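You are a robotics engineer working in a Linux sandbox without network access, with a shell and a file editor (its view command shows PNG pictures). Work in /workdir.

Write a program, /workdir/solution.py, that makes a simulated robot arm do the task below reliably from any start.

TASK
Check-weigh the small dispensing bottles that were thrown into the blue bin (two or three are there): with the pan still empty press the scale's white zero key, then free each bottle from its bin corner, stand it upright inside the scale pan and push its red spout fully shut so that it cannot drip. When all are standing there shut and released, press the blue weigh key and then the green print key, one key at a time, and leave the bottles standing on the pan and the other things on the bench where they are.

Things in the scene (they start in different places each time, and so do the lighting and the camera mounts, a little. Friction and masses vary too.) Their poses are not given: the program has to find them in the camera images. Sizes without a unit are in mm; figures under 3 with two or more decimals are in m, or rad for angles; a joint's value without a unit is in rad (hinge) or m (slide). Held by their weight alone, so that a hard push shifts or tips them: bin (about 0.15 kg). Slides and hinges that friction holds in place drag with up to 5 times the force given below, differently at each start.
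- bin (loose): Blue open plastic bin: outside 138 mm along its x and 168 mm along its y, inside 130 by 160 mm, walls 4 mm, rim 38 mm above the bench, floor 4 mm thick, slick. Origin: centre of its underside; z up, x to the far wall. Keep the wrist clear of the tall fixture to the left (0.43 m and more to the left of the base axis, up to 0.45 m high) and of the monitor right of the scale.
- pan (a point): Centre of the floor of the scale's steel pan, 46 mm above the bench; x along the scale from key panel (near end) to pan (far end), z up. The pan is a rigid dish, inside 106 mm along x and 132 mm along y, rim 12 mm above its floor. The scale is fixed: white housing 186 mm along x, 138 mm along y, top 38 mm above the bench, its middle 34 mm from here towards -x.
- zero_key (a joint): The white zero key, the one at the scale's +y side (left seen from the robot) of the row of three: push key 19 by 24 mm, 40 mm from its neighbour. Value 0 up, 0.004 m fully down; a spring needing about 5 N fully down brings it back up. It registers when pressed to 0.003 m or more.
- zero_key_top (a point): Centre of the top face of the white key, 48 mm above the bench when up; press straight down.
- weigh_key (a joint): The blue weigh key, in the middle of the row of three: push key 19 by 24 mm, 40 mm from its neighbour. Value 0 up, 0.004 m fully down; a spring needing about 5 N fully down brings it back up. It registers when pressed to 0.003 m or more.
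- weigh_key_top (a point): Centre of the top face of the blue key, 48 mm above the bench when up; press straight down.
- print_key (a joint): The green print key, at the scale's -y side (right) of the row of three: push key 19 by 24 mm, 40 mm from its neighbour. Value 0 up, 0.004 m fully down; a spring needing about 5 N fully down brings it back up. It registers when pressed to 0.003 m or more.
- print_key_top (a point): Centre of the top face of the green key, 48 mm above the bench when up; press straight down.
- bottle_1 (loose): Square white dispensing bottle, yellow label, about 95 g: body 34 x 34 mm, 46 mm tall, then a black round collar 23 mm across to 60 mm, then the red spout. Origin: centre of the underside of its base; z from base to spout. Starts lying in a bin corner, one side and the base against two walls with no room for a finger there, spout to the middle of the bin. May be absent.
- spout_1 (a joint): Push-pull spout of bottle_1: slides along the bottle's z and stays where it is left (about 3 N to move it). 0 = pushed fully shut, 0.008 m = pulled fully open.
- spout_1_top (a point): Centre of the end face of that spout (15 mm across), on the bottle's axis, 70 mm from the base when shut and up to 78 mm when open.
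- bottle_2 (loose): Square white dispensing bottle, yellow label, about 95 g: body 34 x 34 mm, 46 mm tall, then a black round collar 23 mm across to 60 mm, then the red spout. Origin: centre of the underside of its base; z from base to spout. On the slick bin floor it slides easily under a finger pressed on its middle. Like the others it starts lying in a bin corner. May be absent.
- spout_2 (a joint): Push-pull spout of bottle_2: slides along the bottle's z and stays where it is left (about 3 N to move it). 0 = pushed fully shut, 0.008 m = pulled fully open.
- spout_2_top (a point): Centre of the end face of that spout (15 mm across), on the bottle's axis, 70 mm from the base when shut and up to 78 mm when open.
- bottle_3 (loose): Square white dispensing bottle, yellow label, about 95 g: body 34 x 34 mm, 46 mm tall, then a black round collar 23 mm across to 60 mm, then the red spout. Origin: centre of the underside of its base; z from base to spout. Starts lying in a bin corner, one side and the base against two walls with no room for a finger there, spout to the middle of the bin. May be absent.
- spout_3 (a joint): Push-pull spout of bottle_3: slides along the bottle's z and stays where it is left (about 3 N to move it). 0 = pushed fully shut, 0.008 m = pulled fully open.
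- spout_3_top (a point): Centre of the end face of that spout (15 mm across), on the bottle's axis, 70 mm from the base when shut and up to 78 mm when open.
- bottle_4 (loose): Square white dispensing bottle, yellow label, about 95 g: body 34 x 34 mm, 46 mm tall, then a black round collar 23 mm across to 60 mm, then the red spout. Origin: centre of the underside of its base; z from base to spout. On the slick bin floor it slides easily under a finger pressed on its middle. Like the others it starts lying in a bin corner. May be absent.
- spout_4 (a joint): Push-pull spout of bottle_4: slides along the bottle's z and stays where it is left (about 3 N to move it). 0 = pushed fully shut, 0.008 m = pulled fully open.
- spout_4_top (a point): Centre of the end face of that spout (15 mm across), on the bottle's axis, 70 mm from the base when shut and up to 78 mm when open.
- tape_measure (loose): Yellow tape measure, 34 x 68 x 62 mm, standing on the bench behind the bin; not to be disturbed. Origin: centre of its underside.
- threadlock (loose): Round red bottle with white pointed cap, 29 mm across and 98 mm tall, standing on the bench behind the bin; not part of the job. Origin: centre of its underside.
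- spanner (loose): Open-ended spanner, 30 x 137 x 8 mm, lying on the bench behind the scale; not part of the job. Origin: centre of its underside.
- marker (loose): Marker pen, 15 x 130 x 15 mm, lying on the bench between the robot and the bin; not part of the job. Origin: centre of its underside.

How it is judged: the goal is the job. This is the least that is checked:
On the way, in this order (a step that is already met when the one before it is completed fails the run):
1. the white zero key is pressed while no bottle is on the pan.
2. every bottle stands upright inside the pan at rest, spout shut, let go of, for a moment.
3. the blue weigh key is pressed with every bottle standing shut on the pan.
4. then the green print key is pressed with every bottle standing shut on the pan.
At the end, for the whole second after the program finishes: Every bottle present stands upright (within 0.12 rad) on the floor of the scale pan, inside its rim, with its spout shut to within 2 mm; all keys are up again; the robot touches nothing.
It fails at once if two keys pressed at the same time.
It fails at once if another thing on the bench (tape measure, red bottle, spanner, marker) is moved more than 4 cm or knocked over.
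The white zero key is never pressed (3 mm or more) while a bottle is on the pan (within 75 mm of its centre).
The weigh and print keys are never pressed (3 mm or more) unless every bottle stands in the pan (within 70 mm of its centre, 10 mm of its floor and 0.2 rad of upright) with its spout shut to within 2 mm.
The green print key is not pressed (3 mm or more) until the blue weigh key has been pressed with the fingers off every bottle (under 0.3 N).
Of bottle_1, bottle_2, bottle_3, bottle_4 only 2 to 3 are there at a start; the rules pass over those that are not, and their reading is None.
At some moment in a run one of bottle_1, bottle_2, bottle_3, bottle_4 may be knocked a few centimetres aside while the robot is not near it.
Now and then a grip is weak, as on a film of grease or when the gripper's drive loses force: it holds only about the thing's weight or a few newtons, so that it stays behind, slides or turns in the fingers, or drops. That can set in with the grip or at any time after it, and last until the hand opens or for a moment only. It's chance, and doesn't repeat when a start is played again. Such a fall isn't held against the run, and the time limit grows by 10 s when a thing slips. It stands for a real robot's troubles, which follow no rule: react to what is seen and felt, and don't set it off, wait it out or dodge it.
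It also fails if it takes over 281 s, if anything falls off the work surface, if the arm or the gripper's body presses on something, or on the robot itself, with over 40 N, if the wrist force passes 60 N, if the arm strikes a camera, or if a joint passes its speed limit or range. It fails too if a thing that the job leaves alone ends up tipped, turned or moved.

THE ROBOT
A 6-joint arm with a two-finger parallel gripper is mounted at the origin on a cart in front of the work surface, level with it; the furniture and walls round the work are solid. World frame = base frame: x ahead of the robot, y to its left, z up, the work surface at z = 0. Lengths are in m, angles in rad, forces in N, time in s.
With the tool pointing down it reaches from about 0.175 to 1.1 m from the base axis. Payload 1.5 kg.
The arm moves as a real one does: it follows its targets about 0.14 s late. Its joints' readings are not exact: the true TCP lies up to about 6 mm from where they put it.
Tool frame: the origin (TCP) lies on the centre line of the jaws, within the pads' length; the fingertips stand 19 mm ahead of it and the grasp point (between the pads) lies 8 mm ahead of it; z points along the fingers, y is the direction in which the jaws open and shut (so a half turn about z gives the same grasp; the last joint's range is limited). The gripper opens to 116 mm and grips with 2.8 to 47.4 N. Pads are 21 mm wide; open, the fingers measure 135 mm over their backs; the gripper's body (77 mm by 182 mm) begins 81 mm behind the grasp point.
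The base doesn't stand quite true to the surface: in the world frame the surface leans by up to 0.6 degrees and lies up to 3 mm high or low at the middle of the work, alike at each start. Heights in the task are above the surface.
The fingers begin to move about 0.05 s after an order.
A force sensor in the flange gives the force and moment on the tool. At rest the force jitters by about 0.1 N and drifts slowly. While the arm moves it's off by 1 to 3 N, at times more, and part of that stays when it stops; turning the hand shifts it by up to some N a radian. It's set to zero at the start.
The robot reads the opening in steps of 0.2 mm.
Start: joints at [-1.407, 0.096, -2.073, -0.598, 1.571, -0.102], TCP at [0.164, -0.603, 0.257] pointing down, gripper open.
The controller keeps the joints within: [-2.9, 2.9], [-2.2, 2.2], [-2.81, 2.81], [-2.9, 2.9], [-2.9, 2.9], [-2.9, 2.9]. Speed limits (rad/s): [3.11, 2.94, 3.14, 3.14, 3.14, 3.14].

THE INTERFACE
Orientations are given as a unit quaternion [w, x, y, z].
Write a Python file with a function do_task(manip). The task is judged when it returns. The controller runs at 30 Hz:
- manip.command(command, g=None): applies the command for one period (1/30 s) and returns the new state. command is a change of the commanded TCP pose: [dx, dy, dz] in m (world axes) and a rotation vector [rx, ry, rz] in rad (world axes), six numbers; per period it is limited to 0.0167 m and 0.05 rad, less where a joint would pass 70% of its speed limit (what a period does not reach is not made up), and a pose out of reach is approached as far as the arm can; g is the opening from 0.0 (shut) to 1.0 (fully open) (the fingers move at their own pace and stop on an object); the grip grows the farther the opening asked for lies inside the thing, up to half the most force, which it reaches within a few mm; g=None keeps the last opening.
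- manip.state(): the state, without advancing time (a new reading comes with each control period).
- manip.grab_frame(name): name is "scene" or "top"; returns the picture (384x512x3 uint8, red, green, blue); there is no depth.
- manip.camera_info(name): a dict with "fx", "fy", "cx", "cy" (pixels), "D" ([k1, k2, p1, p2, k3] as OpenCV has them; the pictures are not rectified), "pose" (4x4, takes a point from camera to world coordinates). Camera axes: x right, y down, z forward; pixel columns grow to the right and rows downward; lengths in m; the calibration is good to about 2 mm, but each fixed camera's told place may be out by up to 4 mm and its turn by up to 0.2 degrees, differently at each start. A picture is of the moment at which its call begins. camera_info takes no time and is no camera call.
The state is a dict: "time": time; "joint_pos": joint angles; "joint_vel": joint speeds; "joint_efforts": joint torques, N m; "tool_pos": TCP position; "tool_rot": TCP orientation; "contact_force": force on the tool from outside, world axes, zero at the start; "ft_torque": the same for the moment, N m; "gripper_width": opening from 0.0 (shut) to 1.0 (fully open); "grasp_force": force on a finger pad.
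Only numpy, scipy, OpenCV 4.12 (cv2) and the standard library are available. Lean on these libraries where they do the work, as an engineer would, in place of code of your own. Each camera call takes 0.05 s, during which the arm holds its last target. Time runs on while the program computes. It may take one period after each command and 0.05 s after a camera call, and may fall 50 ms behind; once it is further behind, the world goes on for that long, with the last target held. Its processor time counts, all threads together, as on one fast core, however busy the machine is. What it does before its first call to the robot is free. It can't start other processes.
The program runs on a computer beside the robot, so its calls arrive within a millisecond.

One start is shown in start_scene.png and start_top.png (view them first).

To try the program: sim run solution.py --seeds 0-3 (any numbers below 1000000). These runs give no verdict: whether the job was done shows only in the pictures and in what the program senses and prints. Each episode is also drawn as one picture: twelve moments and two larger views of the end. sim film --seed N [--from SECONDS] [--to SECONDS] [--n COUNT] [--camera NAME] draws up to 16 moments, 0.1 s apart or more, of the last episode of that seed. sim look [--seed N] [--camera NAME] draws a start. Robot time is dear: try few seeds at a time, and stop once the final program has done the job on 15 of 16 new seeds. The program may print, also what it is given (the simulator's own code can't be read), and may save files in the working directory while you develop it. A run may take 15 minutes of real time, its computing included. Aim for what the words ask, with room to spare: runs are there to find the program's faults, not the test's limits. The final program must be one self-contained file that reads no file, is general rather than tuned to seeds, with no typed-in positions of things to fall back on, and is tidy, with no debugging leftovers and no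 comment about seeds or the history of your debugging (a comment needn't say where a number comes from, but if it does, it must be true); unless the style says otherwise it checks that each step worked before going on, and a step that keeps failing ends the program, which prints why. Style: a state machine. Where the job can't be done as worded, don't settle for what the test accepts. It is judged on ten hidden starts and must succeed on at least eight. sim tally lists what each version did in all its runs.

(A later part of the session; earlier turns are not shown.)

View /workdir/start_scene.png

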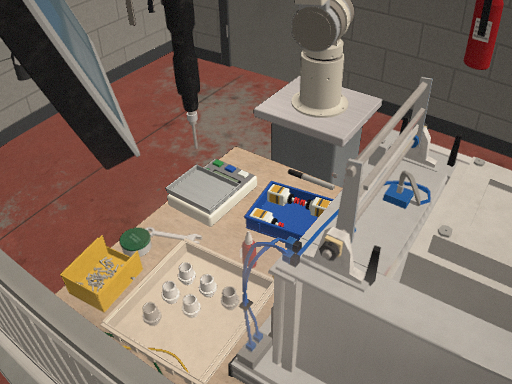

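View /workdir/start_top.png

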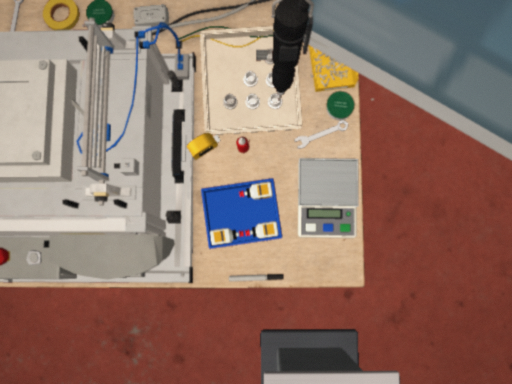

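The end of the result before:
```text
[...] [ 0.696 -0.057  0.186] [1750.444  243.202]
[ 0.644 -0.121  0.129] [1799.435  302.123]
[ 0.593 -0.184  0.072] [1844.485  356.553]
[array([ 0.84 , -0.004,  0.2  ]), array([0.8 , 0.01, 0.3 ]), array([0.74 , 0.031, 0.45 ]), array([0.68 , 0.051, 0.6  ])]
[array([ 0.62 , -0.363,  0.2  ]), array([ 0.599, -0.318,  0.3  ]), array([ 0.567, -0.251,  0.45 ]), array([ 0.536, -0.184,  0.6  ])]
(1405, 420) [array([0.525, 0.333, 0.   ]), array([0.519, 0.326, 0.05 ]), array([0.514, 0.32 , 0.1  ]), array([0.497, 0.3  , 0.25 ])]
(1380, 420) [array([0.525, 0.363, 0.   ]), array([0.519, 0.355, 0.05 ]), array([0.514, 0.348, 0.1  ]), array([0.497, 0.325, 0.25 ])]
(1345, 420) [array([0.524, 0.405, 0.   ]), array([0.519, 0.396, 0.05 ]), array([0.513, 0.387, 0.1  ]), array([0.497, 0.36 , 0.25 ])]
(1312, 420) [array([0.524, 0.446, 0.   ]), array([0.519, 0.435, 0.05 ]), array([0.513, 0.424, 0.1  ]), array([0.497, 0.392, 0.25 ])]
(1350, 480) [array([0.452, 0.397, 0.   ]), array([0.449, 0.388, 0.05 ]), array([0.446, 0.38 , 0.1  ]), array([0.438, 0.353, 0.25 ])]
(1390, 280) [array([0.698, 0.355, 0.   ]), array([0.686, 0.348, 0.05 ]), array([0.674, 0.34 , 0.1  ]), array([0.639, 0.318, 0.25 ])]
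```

```bash
cd /workdir; cat > ik.py <<'E'
import numpy as np,pickle
from scipy.spatial.transform import Rotation as Ro
np.set_printoptions(precision=3,suppress=True,linewidth=150)
def ik(p,R):
    w=p-.2224*R[:,2]
    q1=np.arctan2(w[1],w[0])-np.arcsin(.064/np.hypot(*w[:2]))
    R1=Ro.from_euler('z',q1).as_matrix()
    M=R1.T@R@np.array([[0,-1,0],[0,0,-1],[1,0,0]]).T
    a,q5,b=Ro.from_matrix(M).as_euler('YZY');q6=-b
    a=(a+np.pi/2)%(2*np.pi)-np.pi/2
    h=R1.T@w-.1686*np.array([np.sin(a),0,np.cos(a)]);x,z=h[0],h[2]-.287
    q3=-np.arccos((x*x+z*z-.4728**2-.4937**2)/(2*.4728*.4937))
    q2=np.arctan2(x,z)-np.arctan2(.4937*np.sin(-q3),.4728+.4937*np.cos(q3))
    return np.array([q1,q2,q3,a-q2+q3,q5,q6]),R1@h
def rot(yaw,t): return (Ro.from_euler('z',yaw)*Ro.from_euler('y',t)*Ro.from_euler('x',np.pi)).as_matrix()
l=pickle.load(open('d/kin.pkl','rb'))[0]
for s in l[::150]: print(ik(s['tool_pos'],Ro.from_quat(s['tool_rot'],scalar_first=True).as_matrix())[0],s['joint_pos'])
for x in (.5,.55,.62):
  for t in (45,50,55,60):
    for yaw in (0,-.5,-1.57): print(x,t,yaw,*ik(np.array([x,0,.075]),rot(yaw,-np.radians(t))))
print(ik(np.array([.34,.1,.2]),rot(0,0)))
E
python3 ik.py
```

```text
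[-1.408  0.096 -2.074 -0.597  1.571 -0.103] [-1.408  0.096 -2.074 -0.597  1.571 -0.102]
[-0.531 -0.308 -2.469 -0.595  1.571 -0.076] [-0.531 -0.308 -2.469 -0.595  1.571 -0.075]
[ 0.118  0.92  -2.508 -2.899  1.468  0.06 ] [ 0.118  0.919 -2.508 -2.899  1.467  0.06 ]
[ 0.275  0.178 -2.334 -0.794  1.087 -1.259] [ 0.275  0.178 -2.334 -0.795  1.087 -1.259]
[ 0.124  0.134 -2.339 -0.822  1.741  0.548] [ 0.124  0.135 -2.339 -0.822  1.741  0.548]
0.5 45 0 [-0.188  0.892 -2.562 -2.659  1.703 -0.134] [0.225 0.022 0.114]
0.5 45 -0.5 [ 0.031  0.842 -2.537 -2.52   1.204  0.394] [0.234 0.071 0.122]
0.5 45 -1.57 [ 0.182  0.391 -2.39  -1.032  0.802  1.825] [0.337 0.127 0.262]
0.5 50 0 [-0.195  0.981 -2.532 -2.806  1.72  -0.127] [0.222 0.021 0.09 ]
0.5 50 -0.5 [ 0.05   0.928 -2.507 -2.657  1.159  0.376] [0.232 0.076 0.098]
0.5 50 -1.57 [ 0.207  0.41  -2.376 -0.975  0.723  1.885] [0.34  0.137 0.258]
0.5 55 0 [-0.203  1.063 -2.495 -2.938  1.737 -0.117] [0.222 0.02  0.065]
0.5 55 -0.5 [ 0.068  1.008 -2.468 -2.784  1.114  0.351] [0.233 0.08  0.073]
0.5 55 -1.57 [ 0.229  0.427 -2.359 -0.903  0.647  1.955] [0.344 0.146 0.254]
0.5 60 0 [-0.21   1.137 -2.453 -3.057  1.752 -0.106] [0.224 0.018 0.041]
0.5 60 -0.5 [ 0.085  1.082 -2.424 -2.9    1.072  0.32 ] [0.235 0.084 0.048]
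0.5 60 -1.57 [ 0.248  0.443 -2.339 -0.81   0.574  2.038] [0.349 0.154 0.252]
0.55 45 0 [-0.164  0.848 -2.471 -2.527  1.686 -0.116] [0.274 0.02  0.114]
0.55 45 -0.5 [ 0.028  0.812 -2.445 -2.398  1.207  0.391] [0.284 0.072 0.122]
0.55 45 -1.57 [ 0.166  0.45  -2.283 -0.999  0.799  1.803] [0.386 0.13  0.26 ]
0.55 50 0 [-0.169  0.929 -2.445 -2.669  1.7   -0.109] [0.272 0.018 0.09 ]
0.55 50 -0.5 [ 0.044  0.89  -2.418 -2.533  1.163  0.371] [0.283 0.076 0.098]
0.55 50 -1.57 [ 0.189  0.469 -2.269 -0.948  0.719  1.859] [0.388 0.139 0.255]
0.55 55 0 [-0.175  1.006 -2.412 -2.8    1.714 -0.101] [0.272 0.017 0.065]
0.55 55 -0.5 [ 0.059  0.966 -2.383 -2.659  1.121  0.345] [0.283 0.081 0.073]
0.55 55 -1.57 [ 0.209  0.487 -2.253 -0.882  0.641  1.924] [0.392 0.149 0.25 ]
0.55 60 0 [-0.18   1.077 -2.373 -2.92   1.727 -0.091] [0.273 0.015 0.041]
0.55 60 -0.5 [ 0.074  1.038 -2.341 -2.777  1.081  0.313] [0.286 0.085 0.047]
0.55 60 -1.57 [ 0.227  0.503 -2.235 -0.797  0.566  2.002] [0.397 0.157 0.247]
0.62 45 0 [-0.139  0.827 -2.334 -2.37   1.669 -0.098] [0.344 0.017 0.114]
0.62 45 -0.5 [ 0.024  0.803 -2.306 -2.252  1.209  0.388] [0.355 0.072 0.122]
0.62 45 -1.57 [ 0.148  0.533 -2.126 -0.942  0.796  1.778] [0.455 0.133 0.257]
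0.62 50 0 [-0.143  0.897 -2.312 -2.506  1.68  -0.092] [0.342 0.016 0.089]
0.62 50 -0.5 [ 0.037  0.872 -2.283 -2.381  1.168  0.366] [0.353 0.077 0.097]
0.62 50 -1.57 [ 0.169  0.552 -2.113 -0.898  0.715  1.828] [0.457 0.143 0.251]
0.62 55 0 [-0.147  0.966 -2.284 -2.634  1.691 -0.085] [0.341 0.014 0.065]
0.62 55 -0.5 [ 0.051  0.941 -2.251 -2.505  1.128  0.339] [0.353 0.082 0.072]
0.62 55 -1.57 [ 0.187  0.57  -2.099 -0.84   0.635  1.888] [0.46  0.152 0.246]
0.62 60 0 [-0.15   1.032 -2.248 -2.752  1.701 -0.076] [0.343 0.013 0.041]
0.62 60 -0.5 [ 0.062  1.008 -2.213 -2.622  1.091  0.305] [0.356 0.086 0.047]
0.62 60 -1.57 [ 0.203  0.586 -2.082 -0.763  0.558  1.959] [0.464 0.161 0.241]
(array([ 0.104, -0.501, -2.673, -0.601,  1.571,  0.104]), array([0.172, 0.082, 0.422]))
```

```bash
cd /workdir; cat > solution.py <<'E'
"""Check-weigh the dispensing bottles: zero the scale, stand them on it shut, weigh, print.

A state machine (class Job) looks at the bench with both cameras before every action, so a
bottle that was knocked, left behind or dropped is simply found again where it now is.

Poses are 4x4 matrices in the bench frame: the top camera's world, with the surface at z = 0.
The hand frame is the tool frame moved to the grasp point.  Units: m, rad, N, s.
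"""
from collections import Counter, namedtuple
from itertools import product

import cv2
import numpy as np
from scipy.ndimage import map_coordinates
from scipy.optimize import least_squares
from scipy.spatial.transform import Rotation

PI = np.pi
UP = np.array([0.0, 0.0, 1.0])

# Scale, in a frame on the bench under the centre of the pan.
PAN_FLOOR, PAN_RIM = 0.046, 0.058
PAN_HALF = np.array([0.053, 0.066])
KEY_X, KEY_TOP, KEY_TRAVEL, KEY_PITCH = -0.105, 0.048, 0.004, 0.040
KEY_Y = {"zero": KEY_PITCH, "weigh": 0.0, "print": -KEY_PITCH}
# Places in the pan by number of bottles, in the order that suits a hand leaning to the left.
SLOTS = {2: [(0.018, -0.026), (-0.018, 0.026)],
         3: [(0.021, -0.039), (-0.021, 0.0), (0.021, 0.039)]}

# Bin and bottle.
BIN_HALF = np.array([0.065, 0.080])
BIN_FLOOR, BIN_RIM = 0.004, 0.038
BODY_HALF, BODY_TOP, BODY_MIDDLE, SHUT_TOP = 0.017, 0.046, 0.025, 0.070

# Robot.
RATE = 30
MAX_OPENING = 0.116
TCP_TO_GRASP, GRASP_TO_TIP = 0.008, 0.011
JOINT_LIMITS = np.array([2.9, 2.2, 2.81, 2.9, 2.9, 2.9])
SHOULDER, UPPER_ARM, FOREARM, SIDE_OFFSET, WRIST_LINK, WRIST_TO_GRASP = (
    0.287, 0.4728, 0.4937, 0.064, 0.1686, 0.2304)

TIME_LIMIT = 275.0


class Failure(Exception):
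    """The job cannot go on."""


# ---------------------------------------------------------------------------------- geometry

def pose(xyz=(0, 0, 0), yaw=0.0, pitch=0.0, roll=0.0):
    T = np.eye(4)
    T[:3, :3] = Rotation.from_euler("ZYX", [yaw, pitch, roll]).as_matrix()
    T[:3, 3] = xyz
    return T


def hand_pose(xyz, yaw=0.0, lean=0.0, roll=0.0):
    """Fingers down, the wrist leaning towards the direction `yaw` by `lean`."""
    return pose(xyz, yaw, lean, roll + PI)


def hand_angles(T):
    """Position, yaw, lean and roll: the arguments of hand_pose."""
    return np.r_[T[:3, 3], Rotation.from_matrix(T[:3, :3] * [1, -1, -1]).as_euler("ZYX")]


def shifted(T, offset):
    moved = T.copy()
    moved[:3, 3] += offset
    return moved


def apply(T, points):
    return np.asarray(points) @ T[:3, :3].T + T[:3, 3]


def local(T, points):
    return (np.asarray(points) - T[:3, 3]) @ T[:3, :3]


def yaw_of(T):
    return np.arctan2(T[1, 0], T[0, 0])


def grid(*axes):
    return np.array(list(product(*axes)), float)


def box(T, xs, ys, zs):
    """A box spanning the given ranges in frame T, as (pose of its centre, half sizes)."""
    span = np.sort([xs, ys, zs])
    return shifted(T, T[:3, :3] @ span.mean(1)), np.diff(span)[:, 0] / 2


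def walls(T, half, thickness, zs):
    (x, y), (X, Y) = half, half + thickness
    return ([box(T, (s * x, s * X), (-Y, Y), zs) for s in (1, -1)]
            + [box(T, (-X, X), (s * y, s * Y), zs) for s in (1, -1)])


class Solids:
    """A set of boxes, for clearance and line-of-sight tests."""

    def __init__(self, boxes):
        self.frames = np.array([T for T, _ in boxes])
        self.half = np.array([half for _, half in boxes])[:, None]

    def _local(self, points):
        return (points - self.frames[:, None, :3, 3]) @ self.frames[:, :3, :3]

    def clearance(self, spheres):
        """Least gap between the boxes and spheres given as rows of x, y, z, radius."""
        out = np.abs(self._local(spheres[:, :3])) - self.half
        gap = np.linalg.norm(np.maximum(out, 0), axis=2) + np.minimum(out.max(2), 0)
        return (gap - spheres[:, 3]).min()

    def hide(self, points, eye):
        """Which points have a box between them and the eye."""
        start = self._local(points)
        ray = self._local(eye) - start + 1e-12
        a, b = (-self.half - start) / ray, (self.half - start) / ray
        enter, leave = np.minimum(a, b).max(2), np.maximum(a, b).min(2)
        return ((enter < leave) & (enter > 0) & (enter < 1)).any(0)


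def spheres(radius, *axes):
    centres = grid(*axes)
    return np.c_[centres, np.full(len(centres), radius)]


def placed(T, balls):
    return np.c_[apply(T, balls[:, :3]), balls[:, 3]]


# Keep-out zones round the fixed furniture: the fixture (base, cover, body, frame),
# the hanging screwdriver and the monitor.
FURNITURE = [box(np.eye(4), (0.35, 0.93), (0.335, 0.9), (0, 0.08)),
             box(np.eye(4), (0.37, 0.47), (0.36, 0.9), (0, 0.25)),
             box(np.eye(4), (0.37, 0.87), (0.382, 0.9), (0, 0.295)),
             box(np.eye(4), (0.37, 0.83), (0.43, 0.9), (0, 0.46)),
             box(np.eye(4), (0.69, 0.745), (0.095, 0.15), (0.28, 0.9)),
             box(pose((0.78, 0.03, 0), -0.55), (0, 0.08), (-0.6, 0.03), (0.28, 0.9))]

BOTTLE_SPHERES = np.vstack([
    spheres(0.005, (-0.012, 0, 0.012), (-0.012, 0, 0.012), (0.005, 0.017, 0.029, 0.041)),
    spheres(0.0115, (0,), (0,), (0.052,)),
    spheres(0.0075, (0,), (0,), (0.0685,))])
FINGER_SPHERES = spheres(0.005, (-0.006, 0, 0.006), (0.0048,), np.linspace(0.0063, -0.078, 14))
PALM_SPHERES = np.vstack([
    spheres(0.012, (-0.012, 0.012), np.linspace(-0.082, 0.082, 11), (-0.091, -0.122, -0.155)),
    spheres(0.014, (-0.03, -0.045), (0,), (-0.082, -0.098)),
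    spheres(0.025, (0,), (0,), (-0.19, -0.22, -0.255))])


def bottle_boxes(T):
    return [box(T, (-BODY_HALF, BODY_HALF), (-BODY_HALF, BODY_HALF), (0, BODY_TOP)),
            box(T, (-0.0105, 0.0105), (-0.0105, 0.0105), (BODY_TOP, 0.060)),
            box(T, (-0.007, 0.007), (-0.007, 0.007), (0.060, 0.077))]


def hand_boxes(T, opening):
    fingers = [box(T, (-0.011, 0.011), (s * opening / 2, s * (opening / 2 + 0.01)),
                   (-0.085, GRASP_TO_TIP)) for s in (1, -1)]
    return fingers + [box(T, (-0.024, 0.024), (-0.093, 0.093), (-0.167, -0.079)),
                      box(T, (-0.059, 0), (-0.014, 0.014), (-0.112, -0.068))]


def solve_arm(T):
    """Joint angles for a hand pose, and spheres round the wrist link and its hub."""
    wrist = T[:3, 3] - WRIST_TO_GRASP * T[:3, 2]
    q1 = np.arctan2(wrist[1], wrist[0]) - np.arcsin(SIDE_OFFSET / np.hypot(*wrist[:2]))
    c, s = np.cos(q1), np.sin(q1)
    plane = np.array([[c, -s, 0], [s, c, 0], [0, 0, 1]])
    turn = plane.T @ np.c_[-T[:3, 1], -T[:3, 2], T[:3, 0]]
    pitch, q5, spin = Rotation.from_matrix(turn).as_euler("YZY")
    pitch = (pitch + PI / 2) % (2 * PI) - PI / 2
    hub = wrist - WRIST_LINK * plane @ [np.sin(pitch), 0, np.cos(pitch)]
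    x, _, z = plane.T @ hub - SHOULDER * UP
    bend = np.arccos(np.clip((x * x + z * z - UPPER_ARM ** 2 - FOREARM ** 2)
                             / (2 * UPPER_ARM * FOREARM), -1, 1))
    q2 = np.arctan2(x, z) - np.arctan2(FOREARM * np.sin(bend), UPPER_ARM + FOREARM * np.cos(bend))
    link = np.c_[np.linspace(wrist, hub, 5), [0.025, 0.027, 0.027, 0.027, 0.04]]
    return np.array([q1, q2, -bend, pitch - q2 - bend, q5, -spin]), link


def hand_clearance(solids, T, opening):
    """Gap between the hand and the solids; negative also if the arm cannot take the pose."""
    if T[2, 2] > -0.35:
        return -1.0
    joints, link = solve_arm(T)
    if np.any(np.abs(joints) > JOINT_LIMITS - [0.1, 0.1, 0.04, 0.15, 0.1, 0.2]):
        return -1.0
    finger = FINGER_SPHERES + [0, opening / 2, 0, 0]
    hand = np.vstack([finger, finger * [1, -1, 1, 1], PALM_SPHERES])
    return solids.clearance(np.vstack([placed(T, hand), link]))


# ------------------------------------------------------------------------------------ vision

WHITE, YELLOW, DARK, RED = range(4)
VIEW_CORNER, VIEW_SIZE, VIEW_STEP = (0.35, -0.12), (420, 500), 0.001


def ramp(value, zero, one):
    return np.clip((value - zero) / (one - zero), 0, 1)


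class Camera:
    """A fixed camera: rectified, white-balanced pictures and their colour maps."""

    def __init__(self, manip, name):
        self.manip, self.name = manip, name
        info = manip.camera_info(name)
        self.K = np.array([[info["fx"], 0, info["cx"]], [0, info["fy"], info["cy"]], [0, 0, 1]])
        self.distortion = np.array(info["D"], float)
        self.pose = np.array(info["pose"], float)
        self.white = np.full(3, 230, np.float32)
        self.image = self.colours = None

    @property
    def eye(self):
        return self.pose[:3, 3]

    def shoot(self):
        mean = np.mean([self.manip.grab_frame(self.name) for _ in range(2)], 0, np.float32)
        self.image = cv2.undistort(mean, self.K, self.distortion) / self.white
        r, g, b = cv2.split(self.image)
        self.colours = np.array([
            ramp(np.minimum(np.minimum(r, g), b), 0.25, 0.6),
            ramp((np.minimum(r, g) - b) / (r + 0.1), 0.14, 0.45),
            ramp(np.maximum(np.maximum(r, g), b), 0.65, 0.25),
            ramp((r - g) * (r - g) / (r + 0.05), 0.08, 0.35) * (r > g) * (b > g - 0.15)])

    def pixels(self, points):
        rays = local(self.pose, points) @ self.K.T
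        return rays[..., :2] / rays[..., 2:]

    def sample(self, points, colour):
        """How much of the given colour class (0..1) is seen at each point."""
        u, v = self.pixels(points).T
        return map_coordinates(self.colours, [colour, v, u], order=1)

    def plan_view(self, image, z):
        """The image as it falls on the level plane z; columns run along x, rows along y."""
        plane = np.array([[VIEW_STEP, 0, VIEW_CORNER[0]], [0, VIEW_STEP, VIEW_CORNER[1]],
                          [0, 0, z], [0, 0, 1]])
        warp = self.K @ np.linalg.inv(self.pose)[:3] @ plane
        return cv2.warpPerspective(image, warp, VIEW_SIZE,
                                   flags=cv2.INTER_LINEAR | cv2.WARP_INVERSE_MAP)

    def at_height(self, point, z):
        """The point at height z on the line of sight through `point`."""
        return self.eye + (point - self.eye) * (z - self.eye[2]) / (point[2] - self.eye[2])


def blobs(mask, z, least, most=np.inf):
    """Centres of the patches of a plan view whose area in square mm is in the range."""
    _, _, stats, centres = cv2.connectedComponentsWithStats(mask.astype(np.uint8))
    return [np.r_[centre * VIEW_STEP + VIEW_CORNER, z]
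            for area, centre in zip(stats[1:, cv2.CC_STAT_AREA], centres[1:])
            if least <= area <= most]


def find_keys(camera):
    """Centres of the white, blue and green keys; sets the camera's white from the first."""
    z = KEY_TOP - 0.003
    view = camera.plan_view(camera.image, z)
    r, g, b = cv2.split(view)
    pairs = list(product(blobs(b - r > 0.42 * b, z, 250, 1100),
                         blobs(g - np.maximum(r, b) > 0.25 * g, z, 250, 1100)))
    misfit = [np.linalg.norm(blue - green - [0, KEY_PITCH, 0]) for blue, green in pairs]
    if not pairs or min(misfit) > 0.015:
        raise Failure(f"the scale's keys are not seen by the {camera.name} camera")
    blue, green = pairs[np.argmin(misfit)]
    guess = 2 * blue - green
    col, row = np.round((guess[:2] - VIEW_CORNER) / VIEW_STEP).astype(int)
    colour = view[row - 3:row + 4, col - 3:col + 4].mean((0, 1))
    camera.white = camera.white * colour
    white = min(blobs(g > 0.8 * colour[1], z, 200, 1100), default=guess,
                key=lambda centre: np.linalg.norm(centre - guess))
    return white if np.linalg.norm(white - guess) < 0.004 else guess, blue, green


def find_scale(top, scene):
    """Pose of the scale.  Also shifts the scene camera to agree with the top one there."""
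    white, blue, green = find_keys(top)
    _, scene_blue, scene_green = find_keys(scene)
    scene.pose[:3, 3] += (blue + green - scene_blue - scene_green) / 2
    across = white - green
    row = pose((white + blue + green) / 3 * [1, 1, 0], np.arctan2(-across[0], across[1]))
    return row @ pose((-KEY_X, 0, 0))


def find_bin(top):
    r, _, b = cv2.split(top.plan_view(top.image, BIN_RIM))
    contours, _ = cv2.findContours((b - r > 0.3).astype(np.uint8), cv2.RETR_EXTERNAL,
                                   cv2.CHAIN_APPROX_SIMPLE)
    if not contours:
        return None
    centre, size, angle = cv2.minAreaRect(max(contours, key=cv2.contourArea))
    if np.abs(np.sort(size) * VIEW_STEP - 2 * (BIN_HALF + 0.005)).max() > 0.012:
        return None
    yaw = np.radians(angle + (90 if size[0] > size[1] else 0))
    return pose(np.r_[np.array(centre) * VIEW_STEP + VIEW_CORNER, 0], (yaw + PI / 2) % PI - PI / 2)


def find_bystanders(top, bin_pose):
    """Padded boxes round the tape measure and the red bottle behind the bin."""
    found = []
    for colour, least, half, height in ((YELLOW, 900, 0.04, 0.066), (RED, 250, 0.022, 0.102)):
        z = height / 2
        for centre in blobs(top.plan_view(top.colours[colour], z) > 0.7, z, least, 4000):
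            x, y, _ = local(bin_pose, centre)
            if x > BIN_HALF[0] + 0.01 and abs(y) < 0.16:
                found.append(box(pose(centre), (-half, half), (-half, half), (-z, z)))
    return found


def bottle_skin():
    """Patches of a bottle's surface: centres, normals times area in square mm, colour class."""
    patches = []
    rows = ((0.0025, 5, WHITE), (0.006, 3, WHITE), (0.0115, 5, YELLOW), (0.017, 6, YELLOW),
            (0.0225, 5, YELLOW), (0.0275, 4, DARK), (0.0315, 3, YELLOW), (0.037, 5, WHITE),
            (0.042, 5, WHITE))
    for side in range(4):
        R = pose(yaw=side * PI / 2)[:3, :3]
        for y, (z, height, colour) in product(np.arange(-0.015, 0.016, 0.006), rows):
            patches.append((R @ [BODY_HALF, y, z], R[:, 0] * 6 * height,
                            colour if abs(y) < 0.012 else WHITE))
        for y in (-0.007, 0.003, 0.013):
            patches.append((R @ [0.0145, y, BODY_TOP + 0.001], UP * 50, WHITE))
    for angle in np.arange(12) * PI / 6:
        out = np.array([np.cos(angle), np.sin(angle), 0])
        patches += [(out * 0.0115 + UP * z, out * 24, DARK) for z in (0.0545, 0.058)]
        patches += [(out * 0.007 + UP * z, out * 24, RED) for z in (0.068, 0.072)]
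        patches += [(out * 0.0098 + UP * 0.060, UP * 20, DARK),
                    (out * 0.005 + UP * 0.074, UP * 24, RED)]
    return [np.array(column) for column in zip(*patches)]


SKIN, SKIN_NORMALS, SKIN_COLOURS = bottle_skin()
Fit = namedtuple("Fit", "pose evidence match")


class BottleFitter:
    """Fits the coloured model of a bottle to both pictures, allowing for what hides it."""

    def __init__(self, cameras, screens):
        self.cameras, self.screens = cameras, screens

    def _visible(self, T):
        points, normals = apply(T, SKIN), SKIN_NORMALS @ T[:3, :3].T
        screens = Solids(self.screens + bottle_boxes(T))
        for camera in self.cameras:
            sight = camera.eye - T[:3, 3]
            area = normals @ sight / np.linalg.norm(sight)
            index = np.flatnonzero(area > 2)
            index = index[~screens.hide(points[index] + 0.0005 * sight, camera.eye)]
            yield camera, index, area[index]

    def rate(self, T):
        """Evidence: the area that agrees less the area that does not (white can only count
        against, as the surroundings are pale too).  Match: the share of colour that agrees."""
        evidence = agreed = total = 0.0
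        for camera, index, area in self._visible(T):
            seen = camera.sample(apply(T, SKIN[index]), SKIN_COLOURS[index])
            coloured = SKIN_COLOURS[index] != WHITE
            evidence += area @ np.where(coloured, 2 * seen - 0.8, 0.5 * (seen - 1))
            agreed += area @ (seen * coloured)
            total += area @ coloured
        return Fit(T, evidence, agreed / max(total, 1.0))

    def refine(self, T, freedoms):
        """Best fit near T.  Each row of `freedoms` is a shift and a turn in bench axes."""
        views = list(self._visible(T))
        middle = apply(T, UP * BODY_MIDDLE)
        steps = freedoms * [0.001, 0.001, 0.001, 0.03, 0.03, 0.03]

        def moved(x):
            twist = x @ steps
            turn = np.eye(4)
            turn[:3, :3] = cv2.Rodrigues(twist[3:])[0]
            return shifted(turn @ shifted(T, -middle), middle + twist[:3])

        def residuals(x):
            points = apply(moved(x), SKIN)
            return np.concatenate([0.15 * x] + [
                np.sqrt(area) * (1 - camera.sample(points[index], SKIN_COLOURS[index]))
                for camera, index, area in views])

        def slopes(x):
            return np.transpose([residuals(x + d) - residuals(x - d)
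                                 for d in 0.5 * np.eye(len(x))])

        best = least_squares(residuals, np.zeros(len(steps)), slopes, ftol=2e-3, max_nfev=12)
        return self.rate(moved(best.x))

    def best(self, guesses, freedoms, keep=2):
        rated = sorted(map(self.rate, guesses), key=lambda fit: -fit.evidence)[:keep]
        fit = max((self.refine(f.pose, freedoms) for f in rated), key=lambda f: f.evidence)
        return self.refine(fit.pose, freedoms)


SLIDING, FREE = np.eye(6)[[0, 1, 5]], np.eye(6)
Bottle = namedtuple("Bottle", "pose stance")       # stance: standing, lying or leaning


def lying_pose(middle, heading, rise=0.0):
    """A bottle on its side with the spout towards `heading`, raised by the angle `rise`."""
    return pose(middle, heading, PI / 2 - rise) @ pose(-BODY_MIDDLE * UP)


def middle_of(bottle):
    return apply(bottle.pose, UP * BODY_MIDDLE)


class Bench:
    """What is known of the bench: scale, bin, bystanders and bottles."""

    def __init__(self, manip):
        self.top, self.scene = self.cameras = Camera(manip, "top"), Camera(manip, "scene")
        self.shoot()
        self.scale = find_scale(self.top, self.scene)
        self.shoot()
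        self.bin = find_bin(self.top)
        if self.bin is None:
            raise Failure("the bin is not seen")
        self.bystanders = find_bystanders(self.top, self.bin)
        self.bottles = []
        self.find_bottles([])

    def shoot(self):
        for camera in self.cameras:
            camera.shoot()

    def look(self, hand):
        """Update the bin and the bottles; `hand` is the boxes of the hand, which may hide some."""
        self.shoot()
        seen = find_bin(self.top)
        if seen is not None:
            self.bin = seen
        self.find_bottles(hand)

    def boxes(self, bottles):
        keys = box(self.scale, (KEY_X - 0.01, KEY_X + 0.01), (-0.053, 0.053), (0, KEY_TOP))
        return (FURNITURE + self.bystanders + [b for x in bottles for b in bottle_boxes(x.pose)]
                + walls(self.bin, BIN_HALF, 0.004, (0, BIN_RIM))
                + walls(self.scale, PAN_HALF, 0.003, (0.038, PAN_RIM))
                + [keys, box(self.scale, (-0.127, 0.059), (-0.069, 0.069), (0, 0.038)),
                   box(self.scale, (-0.053, 0.053), (-0.066, 0.066), (0, PAN_FLOOR)),
                   box(self.bin, (-0.065, 0.065), (-0.08, 0.08), (-0.02, BIN_FLOOR)),
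                   box(np.eye(4), (0.3, 1.2), (-0.1, 0.9), (-0.1, 0))])

    def others(self, bottle):
        return [other for other in self.bottles if other is not bottle]

    def in_bin(self, point):
        return np.all(np.abs(local(self.bin, point)[:2]) < BIN_HALF)

    def in_pan(self, point, inset=0.0):
        return np.all(np.abs(local(self.scale, point)[:2]) < PAN_HALF - inset)

    def floor(self, point):
        if self.in_pan(point):
            return PAN_FLOOR
        x, y, _ = local(self.scale, point)
        if -0.127 < x < 0 and abs(y) < 0.069:
            return 0.043
        return BIN_FLOOR if self.in_bin(point) else 0.0

    def is_placed(self, bottle):
        return bottle.stance == "standing" and self.in_pan(bottle.pose[:3, 3], BODY_HALF - 0.004)

    def _seeds(self, colour, least, z):
        """Patches of a colour in the top view that do not belong to a bystander."""
        centres = blobs(self.top.plan_view(self.top.colours[colour], z) > 0.6, z, least, 900)
        away = Solids(FURNITURE + self.bystanders)
        return [c for c in centres if away.clearance(np.r_[c, 0][None]) > 0.002]

    def _resting(self, seed, height):
        """Where a seed is if it lies `height` above whatever floor is under it."""
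        return self.top.at_height(seed, self.floor(seed) + height)

    def _lying_guesses(self, label):
        middle = self._resting(label, 2 * BODY_HALF) - UP * BODY_HALF
        return [lying_pose(middle, a) @ pose(UP * 0.007) for a in np.arange(20) * PI / 10]

    def _standing_guesses(self, spout):
        base = self._resting(spout, 0.072) - UP * 0.072
        return [pose(base, yaw_of(self.scale) + a) for a in np.arange(5) * PI / 10]

    def _leaning_guesses(self, T):
        middle, heading = apply(T, UP * BODY_MIDDLE), np.arctan2(T[1, 2], T[0, 2])
        return [lying_pose(self.top.at_height(middle, z), heading, rise) @ pose(yaw=roll)
                for z, rise, roll in product(np.arange(0.025, 0.08, 0.013),
                                             (-0.5, 0, 0.45, 0.9), (-0.45, 0, 0.45))]

    def _classify(self, fitter, fit):
        """Keep a flat rest pose unless a free fit explains the pictures clearly better."""
        standing = fit.pose[2, 2] > 0.9
        sunk = Solids(self.boxes([])).clearance(placed(fit.pose, BOTTLE_SPHERES)) < -0.005
        guesses = [fit.pose]
        if not standing and (sunk or fit.match < 0.7):
            guesses += self._leaning_guesses(fit.pose)
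        free = fitter.best(guesses, FREE, 3)
        turned = Rotation.from_matrix(free.pose[:3, :3] @ fit.pose[:3, :3].T).as_rotvec()
        raised = apply(free.pose, UP * BODY_MIDDLE)[2] - apply(fit.pose, UP * BODY_MIDDLE)[2]
        differs = np.hypot(*turned[:2]) > 0.14 or abs(raised) > 0.007
        if differs and (sunk or free.evidence > 1.12 * fit.evidence + 20):
            return Bottle(free.pose, "leaning"), free
        return Bottle(fit.pose, "standing" if standing else "lying"), fit

    def find_bottles(self, hand):
        fitter = BottleFitter(self.cameras, self.boxes([]) + hand)
        fits = [fitter.best(self._lying_guesses(s), SLIDING) for s in self._seeds(YELLOW, 130, 0.05)]
        fits += [fitter.best(self._standing_guesses(s), SLIDING, 1)
                 for s in self._seeds(RED, 40, 0.1)]
        rough = []
        for fit in sorted(fits, key=lambda f: -f.evidence):
            bottle = Bottle(fit.pose, None)
            if fit.match > 0.3 and not any(overlap(bottle, other) for other in rough):
                rough.append(bottle)
        self.bottles = []
        for bottle in rough:
            rest = [other for other in rough if other is not bottle]
            fitter = BottleFitter(self.cameras, self.boxes(rest) + hand)
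            bottle, fit = self._classify(fitter, fitter.refine(bottle.pose, SLIDING))
            if fit.match > 0.5 and not any(overlap(bottle, other) for other in self.bottles):
                self.bottles.append(bottle)

    def find_in_hand(self, expected, hand, opening):
        """Pose of the held bottle, which may have slid or turned between the pads, or None."""
        fitter = BottleFitter(self.cameras, self.boxes(self.bottles) + hand_boxes(hand, opening))
        freedoms = np.vstack([np.eye(6)[:3], np.r_[0, 0, 0, hand[:3, 1]]])
        fit = fitter.best([expected], freedoms)
        if fit.match < 0.7:
            held = np.linalg.inv(hand) @ expected
            guesses = [shifted(hand @ pose(pitch=turn) @ held, -UP * sag)
                       for turn, sag in product(np.arange(-12, 12) * PI / 12, (0, 0.008, 0.016, 0.026))]
            fit = max(fit, fitter.best(guesses, freedoms, 4), key=lambda f: f.evidence)
        return fit.pose if fit.match > 0.5 else None


def overlap(a, b):
    """Whether two fits claim the same body or the same spout."""
    marks = np.outer([BODY_MIDDLE, 0.071], UP)
    apart = np.linalg.norm((apply(a.pose, marks) - apply(b.pose, marks))[:, :2], axis=1)
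    return apart[0] < 0.02 or apart[1] < 0.008


# ---------------------------------------------------------------------------------- planning

Grasp = namedtuple("Grasp", "hand width")          # hand: its pose in the bottle's frame
Transfer = namedtuple("Transfer", "bottle grasp opening target")
RELEASE_GAP = 0.010


def side_grasps(angles):
    """Grasps across the body, the fingers at each angle (degrees) to the bottle's axis."""
    grasps = []
    for angle, flip, side in product(np.radians(angles), (0, PI), range(4)):
        hand = hand_pose((0.005 if angle else 0, 0, 0.029), 0, angle) @ pose(yaw=flip)
        grasps.append(Grasp(pose(yaw=side * PI / 2) @ hand, 2 * BODY_HALF))
    return grasps


# A lying bottle taken with the hand leaning 30 degrees stands when it leans 60 the other way.
STANDING_UP_GRASPS = side_grasps([60])
DIRECT_GRASPS = side_grasps([0, 60, 50, 67, 40, 20])
END_GRASPS = [Grasp(pose(yaw=side * PI / 2) @ hand_pose((0.002, 0, 0.037), 0, PI / 2)
                    @ pose(yaw=turn), 0.076) for side in range(4) for turn in (PI / 2, -PI / 2)]
RESCUE_GRASPS = side_grasps([90, 75, 105, 120]) + END_GRASPS


def pan_targets(bench, bottles, count):
    """Upright poses in the pan, best first: the next free slot, then places further from it."""
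    taken = [local(bench.scale, b.pose[:3, 3])[:2] for b in bottles if bench.is_placed(b)]
    slots = np.array(SLOTS[count])
    free = [s for s in slots if all(np.abs(s - t).max() > 0.025 for t in taken)]
    slot = free[0] if free else slots[-1]
    places = np.vstack([slot, grid(np.linspace(-0.028, 0.028, 5), np.linspace(-0.041, 0.041, 7))])
    places = places[np.argsort(np.linalg.norm(places - slot, axis=1))]
    return [bench.scale @ pose(np.r_[xy, PAN_FLOOR], side * PI / 2)
            for xy in places for side in range(4)]


def bin_targets(bench):
    """Upright and lying poses in the bin, from which a fresh attempt can start."""
    places = grid((0, -0.02, 0.02), (0, -0.025, 0.025, -0.045, 0.045))
    upright = [pose(np.r_[xy, BIN_FLOOR], side * PI / 2) for xy in places for side in range(4)]
    lying = [lying_pose(np.r_[xy, BIN_FLOOR + BODY_HALF], heading) @ pose(yaw=side * PI / 2)
             for xy in places for heading in (-PI / 2, PI / 2) for side in range(4)]
    return [bench.bin @ T for T in upright + lying]


def roomy(solids, targets):
    return [T for T in targets
            if solids.clearance(placed(shifted(T, UP * 0.006), BOTTLE_SPHERES)) > 0.004]


def choose_target(solids, targets, grasp):
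    """The first target at which the hand can let go, by preference with the wrist to the left."""
    def order(T):
        return (T @ grasp.hand)[1, 2] > -0.1 and (T @ grasp.hand)[2, 2] > -0.99

    for T in sorted(targets, key=order):
        hand = T @ grasp.hand
        if hand_clearance(solids, hand, grasp.width + RELEASE_GAP) > 0.002:
            return T
    return None


def plan_transfer(bench, bottle, grasps, targets):
    solids = Solids(bench.boxes(bench.others(bottle)))
    targets = roomy(solids, targets)
    for gap, grasp in product((0.020, 0.010), grasps):
        hand, opening = bottle.pose @ grasp.hand, grasp.width + gap
        if hand[2, 2] < -0.6 and hand_clearance(solids, hand, opening) > 0.003:
            target = choose_target(solids, targets, grasp)
            if target is not None:
                return Transfer(bottle, grasp, opening, target)
    return None


def drag_hand(bottle):
    """Hand pose with the shut fingertips on the middle of a bottle that is not standing."""
    heading = np.arctan2(bottle.pose[1, 2], bottle.pose[0, 2])
    yaw = min((heading + k * PI for k in (-1, 0, 1)), key=lambda a: abs(a - 0.2))
    return hand_pose(middle_of(bottle) + UP * (BODY_HALF + GRASP_TO_TIP), yaw)


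def plan_drag(bench, bottle, grasps):
    """The level shift that best makes room for the fingers, as (merit, bottle, shift)."""
    solids = Solids(bench.boxes(bench.others(bottle)))
    body = placed(shifted(bottle.pose, UP * 0.005), BOTTLE_SPHERES)
    least = min(solids.clearance(body), 0.001) - 0.0015
    hands = [bottle.pose @ g.hand for g in grasps if (bottle.pose @ g.hand)[2, 2] < -0.7]
    plans = []
    for angle in yaw_of(bench.bin) + np.arange(16) * PI / 8:
        for length in np.arange(0.006, 0.08, 0.006):
            shift = length * np.array([np.cos(angle), np.sin(angle), 0])
            if solids.clearance(body + np.r_[shift, 0]) < least:
                break
            for gap in (0.040, 0.030, 0.020):
                if any(hand_clearance(solids, shifted(hand, shift), 2 * BODY_HALF + gap) > 0.003
                       for hand in hands):
                    plans.append((gap - 0.4 * length, bottle, shift))
                    break
    return max(plans, key=lambda plan: plan[0], default=None)


def plan_route(solids, start, goal, opening, held=None):
    """Waypoints (as hand_angles) up from start, across at the lowest clear height, to goal."""
    a, b = hand_angles(start), hand_angles(goal)
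    routes = []
    for height, level in product((0.0, 0.115, 0.14, 0.17, 0.2), (False, True)):
        if not level and abs(a[3] - b[3]) > 1.0 and max(abs(a[4]), abs(b[4])) > 0.7:
            continue
        lift, hover = a.copy(), b.copy()
        lift[2], hover[2] = max(a[2], height), max(b[2], height)
        way = [lift, hover]
        if level:
            turning = lift if abs(a[4]) < abs(b[4]) else hover
            other = hover if turning is lift else lift
            way.insert(1, np.r_[turning[:2], max(lift[2], hover[2]), other[3], 0, 0])
        gap = 1.0
        for p, q in zip(way, way[1:]):
            for x in np.linspace(p, q, 14)[1:]:
                T = hand_pose(x[:3], *x[3:])
                gap = min(gap, hand_clearance(solids, T, opening))
                if held is not None:
                    gap = min(gap, solids.clearance(placed(T @ held, BOTTLE_SPHERES)))
        routes.append((gap, way + [b]))
        if gap > min(0.014, hand_clearance(solids, goal, opening) - 0.001):
            return way + [b]
    gap, way = max(routes, key=lambda route: route[0])
    if gap < 0:
        raise Failure("there is no clear way for the hand")
    return way


# ------------------------------------------------------------------------------------- robot

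class Arm:
    """Motion of the hand in the bench frame."""

    def __init__(self, manip):
        self.manip = manip
        self.offset = np.zeros(3)                  # robot's coordinates minus the bench's
        self.state = manip.state()
        self.target = self.pose

    @property
    def pose(self):
        T = np.eye(4)
        T[:3, :3] = Rotation.from_quat(self.state["tool_rot"], scalar_first=True).as_matrix()
        T[:3, 3] = self.state["tool_pos"] + TCP_TO_GRASP * T[:3, 2] - self.offset
        return T

    @property
    def force(self):
        return np.array(self.state["contact_force"])

    @property
    def opening(self):
        return self.state["gripper_width"] * MAX_OPENING

    def step(self, T, opening=None):
        old, new = (apply(X, -TCP_TO_GRASP * UP) for X in (self.target, T))
        turn = Rotation.from_matrix(T[:3, :3] @ self.target[:3, :3].T).as_rotvec()
        self.state = self.manip.command(np.r_[new - old, turn],
                                        None if opening is None else opening / MAX_OPENING)
        self.target = T
        if self.state["time"] > TIME_LIMIT:
            raise Failure("time has run out")

    def rest(self, periods):
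        """Hold still; returns the mean force."""
        forces = []
        for _ in range(periods):
            self.step(self.target)
            forces.append(self.force)
        return np.mean(forces, 0)

    def settle(self):
        """Wait in free air until the arm is still, and take up where it really is."""
        self.rest(6)
        for _ in range(20):
            if np.abs(self.state["joint_vel"]).max() < 0.008:
                break
            self.rest(1)
        self.target = self.pose

    def set_opening(self, opening):
        self.step(self.target, opening)

    def await_fingers(self):
        widths = []
        while len(widths) < 6 or (np.ptp(widths[-4:]) > 0.0003 and len(widths) < 75):
            self.rest(1)
            widths.append(self.opening)

    def glide(self, goal, speed=0.3):
        """Move smoothly to a goal given as hand_angles."""
        start = hand_angles(self.target)
        span = goal - start
        joints = [solve_arm(hand_pose(x[:3], *x[3:]))[0] for x in np.linspace(start, goal, 7)]
        distance, turn = np.linalg.norm(span[:3]), np.linalg.norm(span[3:])
        if distance < 0.0002 and turn < 0.001:
            return
        seconds = max(1.5 * distance / speed, 1.5 * turn / 1.4, 2.2 * distance ** 0.5,
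                      1.5 * 6 * np.abs(np.diff(joints, axis=0)).max() / 1.8)
        for u in np.linspace(0, 1, int(seconds * RATE) + 2)[1:]:
            x = start + span * u * u * (3 - 2 * u)
            self.step(hand_pose(x[:3], *x[3:]))

    def move(self, T, speed=0.3):
        self.glide(hand_angles(T), speed)

    def rise(self, height):
        self.move(shifted(self.target, UP * height), 0.15)

    def feel(self, direction, reach, force, speed):
        """Advance until something pushes back with `force`; tells whether it did."""
        direction, start = np.asarray(direction, float), self.target
        bias = self.rest(3)
        for travel in np.arange(0, reach, speed / RATE) + speed / RATE:
            self.step(shifted(start, direction * min(travel, reach)))
            if (bias - self.force) @ direction > force:
                self.move(self.pose)
                return True
        return (bias - self.rest(7)) @ direction > force

    def press(self, direction, reach, force, bias):
        """Creep on until the steady force is `force`; returns the position there, or None."""
        direction, start = np.asarray(direction, float), self.target[:3, 3]
        steady = 0
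        for _ in range(8 * RATE):
            lacking = force - (bias - self.force) @ direction
            steady = steady + 1 if abs(lacking) < 0.2 * force else 0
            if steady == 6:
                return self.pose[:3, 3]
            if (self.target[:3, 3] - start) @ direction > reach:
                break
            self.step(shifted(self.target, direction * servo(lacking)))
        return None

    def touch(self, direction, reach, force):
        bias = self.rest(3)
        self.feel(direction, reach, 2.5, 0.015)
        return self.press(direction, 0.012, force, bias)


def servo(lacking):
    """Step per period that makes up a lacking contact force."""
    return np.clip(lacking * 1.2e-5, -0.0004, 0.0003)


# ----------------------------------------------------------------------------- state machine

class Job:
    """Each state is a method that does one step, checks it and returns the next state."""

    PARK = hand_pose((0.335, 0.10, 0.19))
    SWING = hand_pose((0.37, -0.24, 0.22), -0.55)
    PATIENCE = 5

    def __init__(self, manip):
        self.manip = manip
        self.arm = Arm(manip)
        self.bench = None
        self.count = 0
        self.setbacks = Counter()
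        self.transfer = self.drag_plan = self.grasp = self.target = None
        self.shut = []                             # where the bottles known to be shut stand

    def run(self):
        state = self.survey
        while state is not None:
            self.report(state.__name__)
            state = state()

    def report(self, text):
        print(f"{self.manip.state()['time']:6.1f} s  {text}")

    def setback(self, why, then):
        self.report("setback: " + why)
        self.setbacks[why] += 1
        if self.setbacks[why] >= self.PATIENCE:
            raise Failure(f"{why}, {self.PATIENCE} times")
        return then

    def travel(self, goal, opening=None, held=None):
        arm = self.arm
        if opening is not None:
            arm.set_opening(opening)
        solids = Solids(self.bench.boxes(self.bench.bottles))
        for waypoint in plan_route(solids, arm.target, goal, max(opening or 0, arm.opening), held):
            arm.glide(waypoint)
        arm.settle()

    def look(self):
        self.bench.look(hand_boxes(self.arm.pose, self.arm.opening))

    def fingertips_at(self, x, y, z):
        """Hand pose, square to the scale, with the fingertips at a point of the scale's frame."""
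        return self.bench.scale @ hand_pose((x, y, z + GRASP_TO_TIP))

    def is_shut(self, bottle):
        return any(np.linalg.norm(bottle.pose[:3, 3] - place) < 0.006 for place in self.shut)

    def all_ready(self):
        bottles = self.bench.bottles
        return len(bottles) == self.count and all(
            self.bench.is_placed(b) and self.is_shut(b) for b in bottles)

    def push_key(self, name):
        """Press a key to its stop from above; tells whether it stopped at the right depth."""
        self.arm.move(self.fingertips_at(KEY_X, KEY_Y[name], KEY_TOP + 0.006))
        self.arm.settle()
        self.arm.await_fingers()
        stop = self.arm.touch(-UP, 0.012, 12.0)
        self.arm.rise(0.03)
        return stop is not None and abs(stop[2] - GRASP_TO_TIP - KEY_TOP + KEY_TRAVEL) < 0.003

    def survey(self):
        """Find everything while the arm is still out of the way."""
        self.bench = Bench(self.manip)
        self.count = len(self.bench.bottles)
        if self.count not in SLOTS:
            return self.setback(f"{self.count} bottles are seen, not two or three", self.survey)
        self.report(f"{self.count} bottles")
        self.arm.set_opening(0.0)
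        self.arm.move(self.SWING, 0.4)
        return self.calibrate

    def calibrate(self):
        """Touch the empty pan's floor and rim to tie the robot's coordinates to the cameras'."""
        arm, scale = self.arm, self.bench.scale
        self.travel(self.fingertips_at(0, 0, PAN_FLOOR + 0.04))
        arm.move(self.fingertips_at(0, 0, PAN_FLOOR + 0.012))
        arm.settle()
        floor = arm.touch(-UP, 0.024, 6.0)
        if floor is None:
            arm.rise(0.04)
            return self.setback("the pan's floor was not felt", self.calibrate)
        arm.rise(0.005)
        height = floor[2] - GRASP_TO_TIP + 0.005
        centre = np.zeros(3)
        for axis in (0, 1):
            stops = []
            for sign in (1, -1):
                out = sign * np.eye(3)[axis]
                start = out * (PAN_HALF[axis] - 0.024)
                if stops:
                    start = stops[0] + out * (2 * PAN_HALF[axis] - 0.029)
                arm.move(self.fingertips_at(start[0], start[1], height), 0.2)
                arm.settle()
                stop = arm.touch(scale[:3, :3] @ out, 0.03, 6.0)
                if stop is None:
                    arm.rise(0.04)
                    return self.setback("the pan's rim was not felt", self.calibrate)
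                stops.append(local(scale, stop))
            centre[axis] = (stops[0][axis] + stops[1][axis]) / 2
            print("DBG span", axis, 2 * PAN_HALF[axis] - stops[0][axis] + stops[1][axis])
        arm.move(shifted(arm.target, scale[:3, 1] * 0.01 + UP * 0.002))
        arm.rise(0.03)
        centre[2] = floor[2] - GRASP_TO_TIP - PAN_FLOOR
        error = scale[:3, :3] @ centre
        if np.linalg.norm(error) > 0.02:
            return self.setback("the pan was felt far from where it was seen", self.calibrate)
        print("DBG error", error)
        arm.offset += error
        arm.target = shifted(arm.target, -error)
        return self.zero

    def zero(self):
        self.travel(self.fingertips_at(KEY_X, KEY_Y["zero"], KEY_TOP + 0.03))
        if not self.push_key("zero"):
            return self.setback("the zero key did not go down", self.zero)
        return self.decide

    def decide(self):
        """Look from the parking place and choose what to do next."""
        self.travel(self.PARK)
        self.look()
        bench = self.bench
        todo = sorted((b for b in bench.bottles if not bench.is_placed(b)),
                      key=lambda b: -middle_of(b)[2])
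        if not todo:
            if len(bench.bottles) != self.count:
                return self.setback("not every bottle is seen", self.decide)
            return self.weigh if self.all_ready() else self.shut_spouts
        strays = [b for b in todo if b.stance == "leaning" or not bench.in_bin(middle_of(b))]
        for group in (strays, todo):
            for bottle in group:
                targets = pan_targets(bench, bench.others(bottle), self.count)
                self.transfer = plan_transfer(bench, bottle, DIRECT_GRASPS, targets)
                if self.transfer:
                    return self.pick
            if group is strays and self.plan_rescue(group):
                return self.pick
            drags = [plan_drag(bench, b, STANDING_UP_GRASPS) for b in group if b.stance != "standing"]
            self.drag_plan = max(filter(None, drags), key=lambda plan: plan[0], default=None)
            if self.drag_plan and np.linalg.norm(self.drag_plan[2]) > 0.007:
                return self.drag
        if self.plan_rescue(todo):
            return self.pick
        return self.setback("no way is found to take hold of a bottle", self.decide)

    def plan_rescue(self, bottles):
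        """Plan to move an awkwardly placed bottle to the middle of the bin."""
        for bottle in bottles:
            self.transfer = plan_transfer(self.bench, bottle, DIRECT_GRASPS + RESCUE_GRASPS,
                                          bin_targets(self.bench))
            if self.transfer:
                return True
        return False

    def drag(self):
        """Press the fingertips on a bottle and slide it clear of the walls."""
        arm = self.arm
        _, bottle, shift = self.drag_plan
        hand = drag_hand(bottle)
        self.travel(shifted(hand, UP * 0.03), 0.0)
        arm.await_fingers()
        arm.move(shifted(hand, UP * 0.008))
        arm.settle()
        bias = arm.rest(3)
        if not arm.feel(-UP, 0.016, 2.5, 0.015) or arm.press(-UP, 0.004, 6.0, bias) is None:
            arm.rise(0.04)
            return self.setback("the bottle was not felt under the fingertips", self.decide)
        print("DBG drag z", arm.pose[2, 3] - hand[2, 3], shift)
        periods = int(np.linalg.norm(shift) / 0.03 * RATE) + 1
        for _ in range(periods):
            push = arm.force - bias
            if np.hypot(*push[:2]) > 12:
                break
            arm.step(shifted(arm.target, shift / periods - UP * servo(6.0 - push[2])))
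        arm.rest(5)
        arm.rise(0.03)
        self.setbacks["drags"] += 1
        if self.setbacks["drags"] > self.count + self.PATIENCE:
            raise Failure("dragging does not free the bottles")
        return self.decide

    def pick(self):
        arm, bench = self.arm, self.bench
        bottle, self.grasp, opening, self.target = self.transfer
        hand = bottle.pose @ self.grasp.hand
        self.travel(shifted(hand, UP * 0.06), opening)
        arm.await_fingers()
        arm.move(shifted(hand, UP * 0.035))
        arm.settle()
        if arm.feel(-UP, 0.035, 7.0, 0.035) and arm.pose[2, 3] - hand[2, 3] > 0.006:
            arm.rise(0.05)
            return self.setback("a finger struck something on the way down", self.decide)
        arm.set_opening(0.0)
        arm.await_fingers()
        print("DBG grip", arm.opening, arm.state["grasp_force"])
        if abs(arm.opening - self.grasp.width) > 0.008:
            self.let_go(opening)
            return self.setback("the fingers did not shut on the bottle", self.decide)
        bench.bottles = bench.others(bottle)
        self.grasp = Grasp(np.linalg.inv(bottle.pose) @ arm.pose, arm.opening)
        arm.rise(0.05)
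        return self.carry

    def let_go(self, opening):
        self.arm.set_opening(opening)
        self.arm.await_fingers()
        self.arm.rise(0.06)

    def carry(self):
        """Bring the bottle over its target, and see whether it still sits as it was gripped."""
        arm, bench = self.arm, self.bench
        held = np.linalg.inv(self.grasp.hand)
        if arm.opening > 0.01:
            self.travel(shifted(self.target @ self.grasp.hand, UP * 0.035), held=held)
        if arm.opening < 0.01:
            return self.setback("the bottle slipped out of the hand", self.decide)
        bench.shoot()
        hand = arm.pose
        seen = bench.find_in_hand(hand @ held, hand, arm.opening)
        if seen is None:
            return self.setback("the bottle is not seen in the hand", self.put_back)
        tilt = np.arccos(np.clip(seen[:3, 2] @ (hand @ held)[:3, 2], -1, 1))
        drift = apply(seen, UP * BODY_MIDDLE) - apply(hand @ held, UP * BODY_MIDDLE)
        print("DBG inhand", tilt, drift)
        if tilt < 0.2 and np.linalg.norm(drift) < 0.008:
            return self.set_down
        self.grasp = Grasp(np.linalg.inv(seen) @ hand, arm.opening)
        solids = Solids(bench.boxes(bench.bottles))
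        for targets in (pan_targets(bench, bench.bottles, self.count), bin_targets(bench)):
            self.target = choose_target(solids, roomy(solids, targets), self.grasp)
            if self.target is not None:
                return self.setback("the bottle has shifted in the hand", self.carry)
        return self.setback("the bottle has shifted in the hand", self.put_back)

    def set_down(self):
        arm = self.arm
        hand = self.target @ self.grasp.hand
        arm.move(shifted(hand, UP * 0.018), 0.1)
        arm.settle()
        touched = arm.feel(-UP, 0.023, 4.0, 0.015)
        early = arm.pose[2, 3] - hand[2, 3]
        print("DBG setdown", touched, early)
        if touched and early > 0.009:
            arm.rise(0.02)
            return self.setback("the bottle met something above the floor", self.put_back)
        self.let_go(self.grasp.width + RELEASE_GAP)
        self.setbacks["transfers"] += 1
        if self.setbacks["transfers"] > self.count + self.PATIENCE:
            raise Failure("the bottles do not stay standing in the pan")
        return self.decide

    def put_back(self):
        """Lower a badly held bottle into the emptiest part of the bin and let go of it."""
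        arm, bench = self.arm, self.bench
        solids = Solids(bench.boxes(bench.bottles))
        places = apply(bench.bin, grid((0, -0.015, 0.015), (0, -0.025, 0.025), (0.06,)))
        place = max(places, key=lambda p: solids.clearance(np.r_[p, 0][None]))
        arm.rise(0.03)
        self.travel(hand_pose(np.r_[place[:2], 0.14], yaw_of(arm.target)))
        arm.feel(-UP, 0.11, 4.0, 0.03)
        self.let_go(arm.opening + 2 * RELEASE_GAP)
        return self.decide

    def shut_spouts(self):
        """Push each spout down with the shut fingertips; the height it stops at is the check."""
        arm = self.arm
        for bottle in self.bench.bottles:
            if self.is_shut(bottle):
                continue
            x, y, _ = local(self.bench.scale, bottle.pose[:3, 3])
            self.travel(self.fingertips_at(x, y, PAN_FLOOR + SHUT_TOP + 0.014), 0.0)
            arm.await_fingers()
            stop = arm.touch(-UP, 0.016, 24.0)
            arm.rise(0.025)
            gap = np.inf if stop is None else stop[2] - GRASP_TO_TIP - PAN_FLOOR - SHUT_TOP
            print("DBG spout", gap, x, y)
            if not -0.003 < gap < 0.0012:
                return self.setback("a spout did not stop at its shut height", self.decide)
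            self.shut.append(bottle.pose[:3, 3])
        return self.weigh

    def press_if_ready(self, name, then):
        self.travel(self.fingertips_at(KEY_X, KEY_Y[name], KEY_TOP + 0.03), 0.0)
        self.look()
        if not self.all_ready():
            return self.setback("the bottles are not all standing as they were left", self.decide)
        if not self.push_key(name):
            return self.setback(f"the {name} key did not go down", self.decide)
        return then

    def weigh(self):
        return self.press_if_ready("weigh", self.print_result)

    def print_result(self):
        return self.press_if_ready("print", self.finish)

    def finish(self):
        self.travel(self.PARK)
        self.look()
        if not self.all_ready():
            return self.setback("the bottles are not all standing as they were left", self.decide)
        self.report("done")
        return None


def do_task(manip):
    try:
        Job(manip).run()
    except Failure as failure:
        print("Stopped:", failure)
E
cat > off.py <<'E'
import pickle,glob,time,numpy as np,cv2,solution as S
np.set_printoptions(precision=4,suppress=True,linewidth=170)
class M:
    def __init__(s,d): s.d=d;s.i=0
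    def camera_info(s,n): return s.d[n+'_info']
    def grab_frame(s,n): s.i+=1; return s.d[n][s.i%len(s.d[n])]
if __name__=='__main__':
  offs=[]
  for f in sorted(glob.glob('d/start*')):
    t=time.time();b=S.Bench(M(pickle.load(open(f,'rb'))));print(f,round(time.time()-t,2),b.scale[:2,3],S.yaw_of(b.scale).round(3),b.bin[:2,3],[x[0][:2,3] for x in b.bystanders])
    F=S.BottleFitter(b.cameras,b.boxes([]))
    for x in b.bottles:
        fr=F.best([x.pose],S.FREE);T=np.linalg.inv(b.bin)@x.pose
        print('   ',x.stance,T[:3,3],T[:3,2],np.array(F.rate(x.pose)[1:]),np.array(fr[1:]),fr.pose[:3,3]-x.pose[:3,3],fr.pose[2,1:3])
    t=time.time()
    print([S.plan_transfer(b,x,S.DIRECT_GRASPS,S.pan_targets(b,[],3)) for x in b.bottles],time.time()-t)
    print([(lambda p:p and (round(p[0],3),p[2]))(S.plan_drag(b,x,S.STANDING_UP_GRASPS)) for x in b.bottles],time.time()-t)
E
OMP_NUM_THREADS=1 python3 off.py
```

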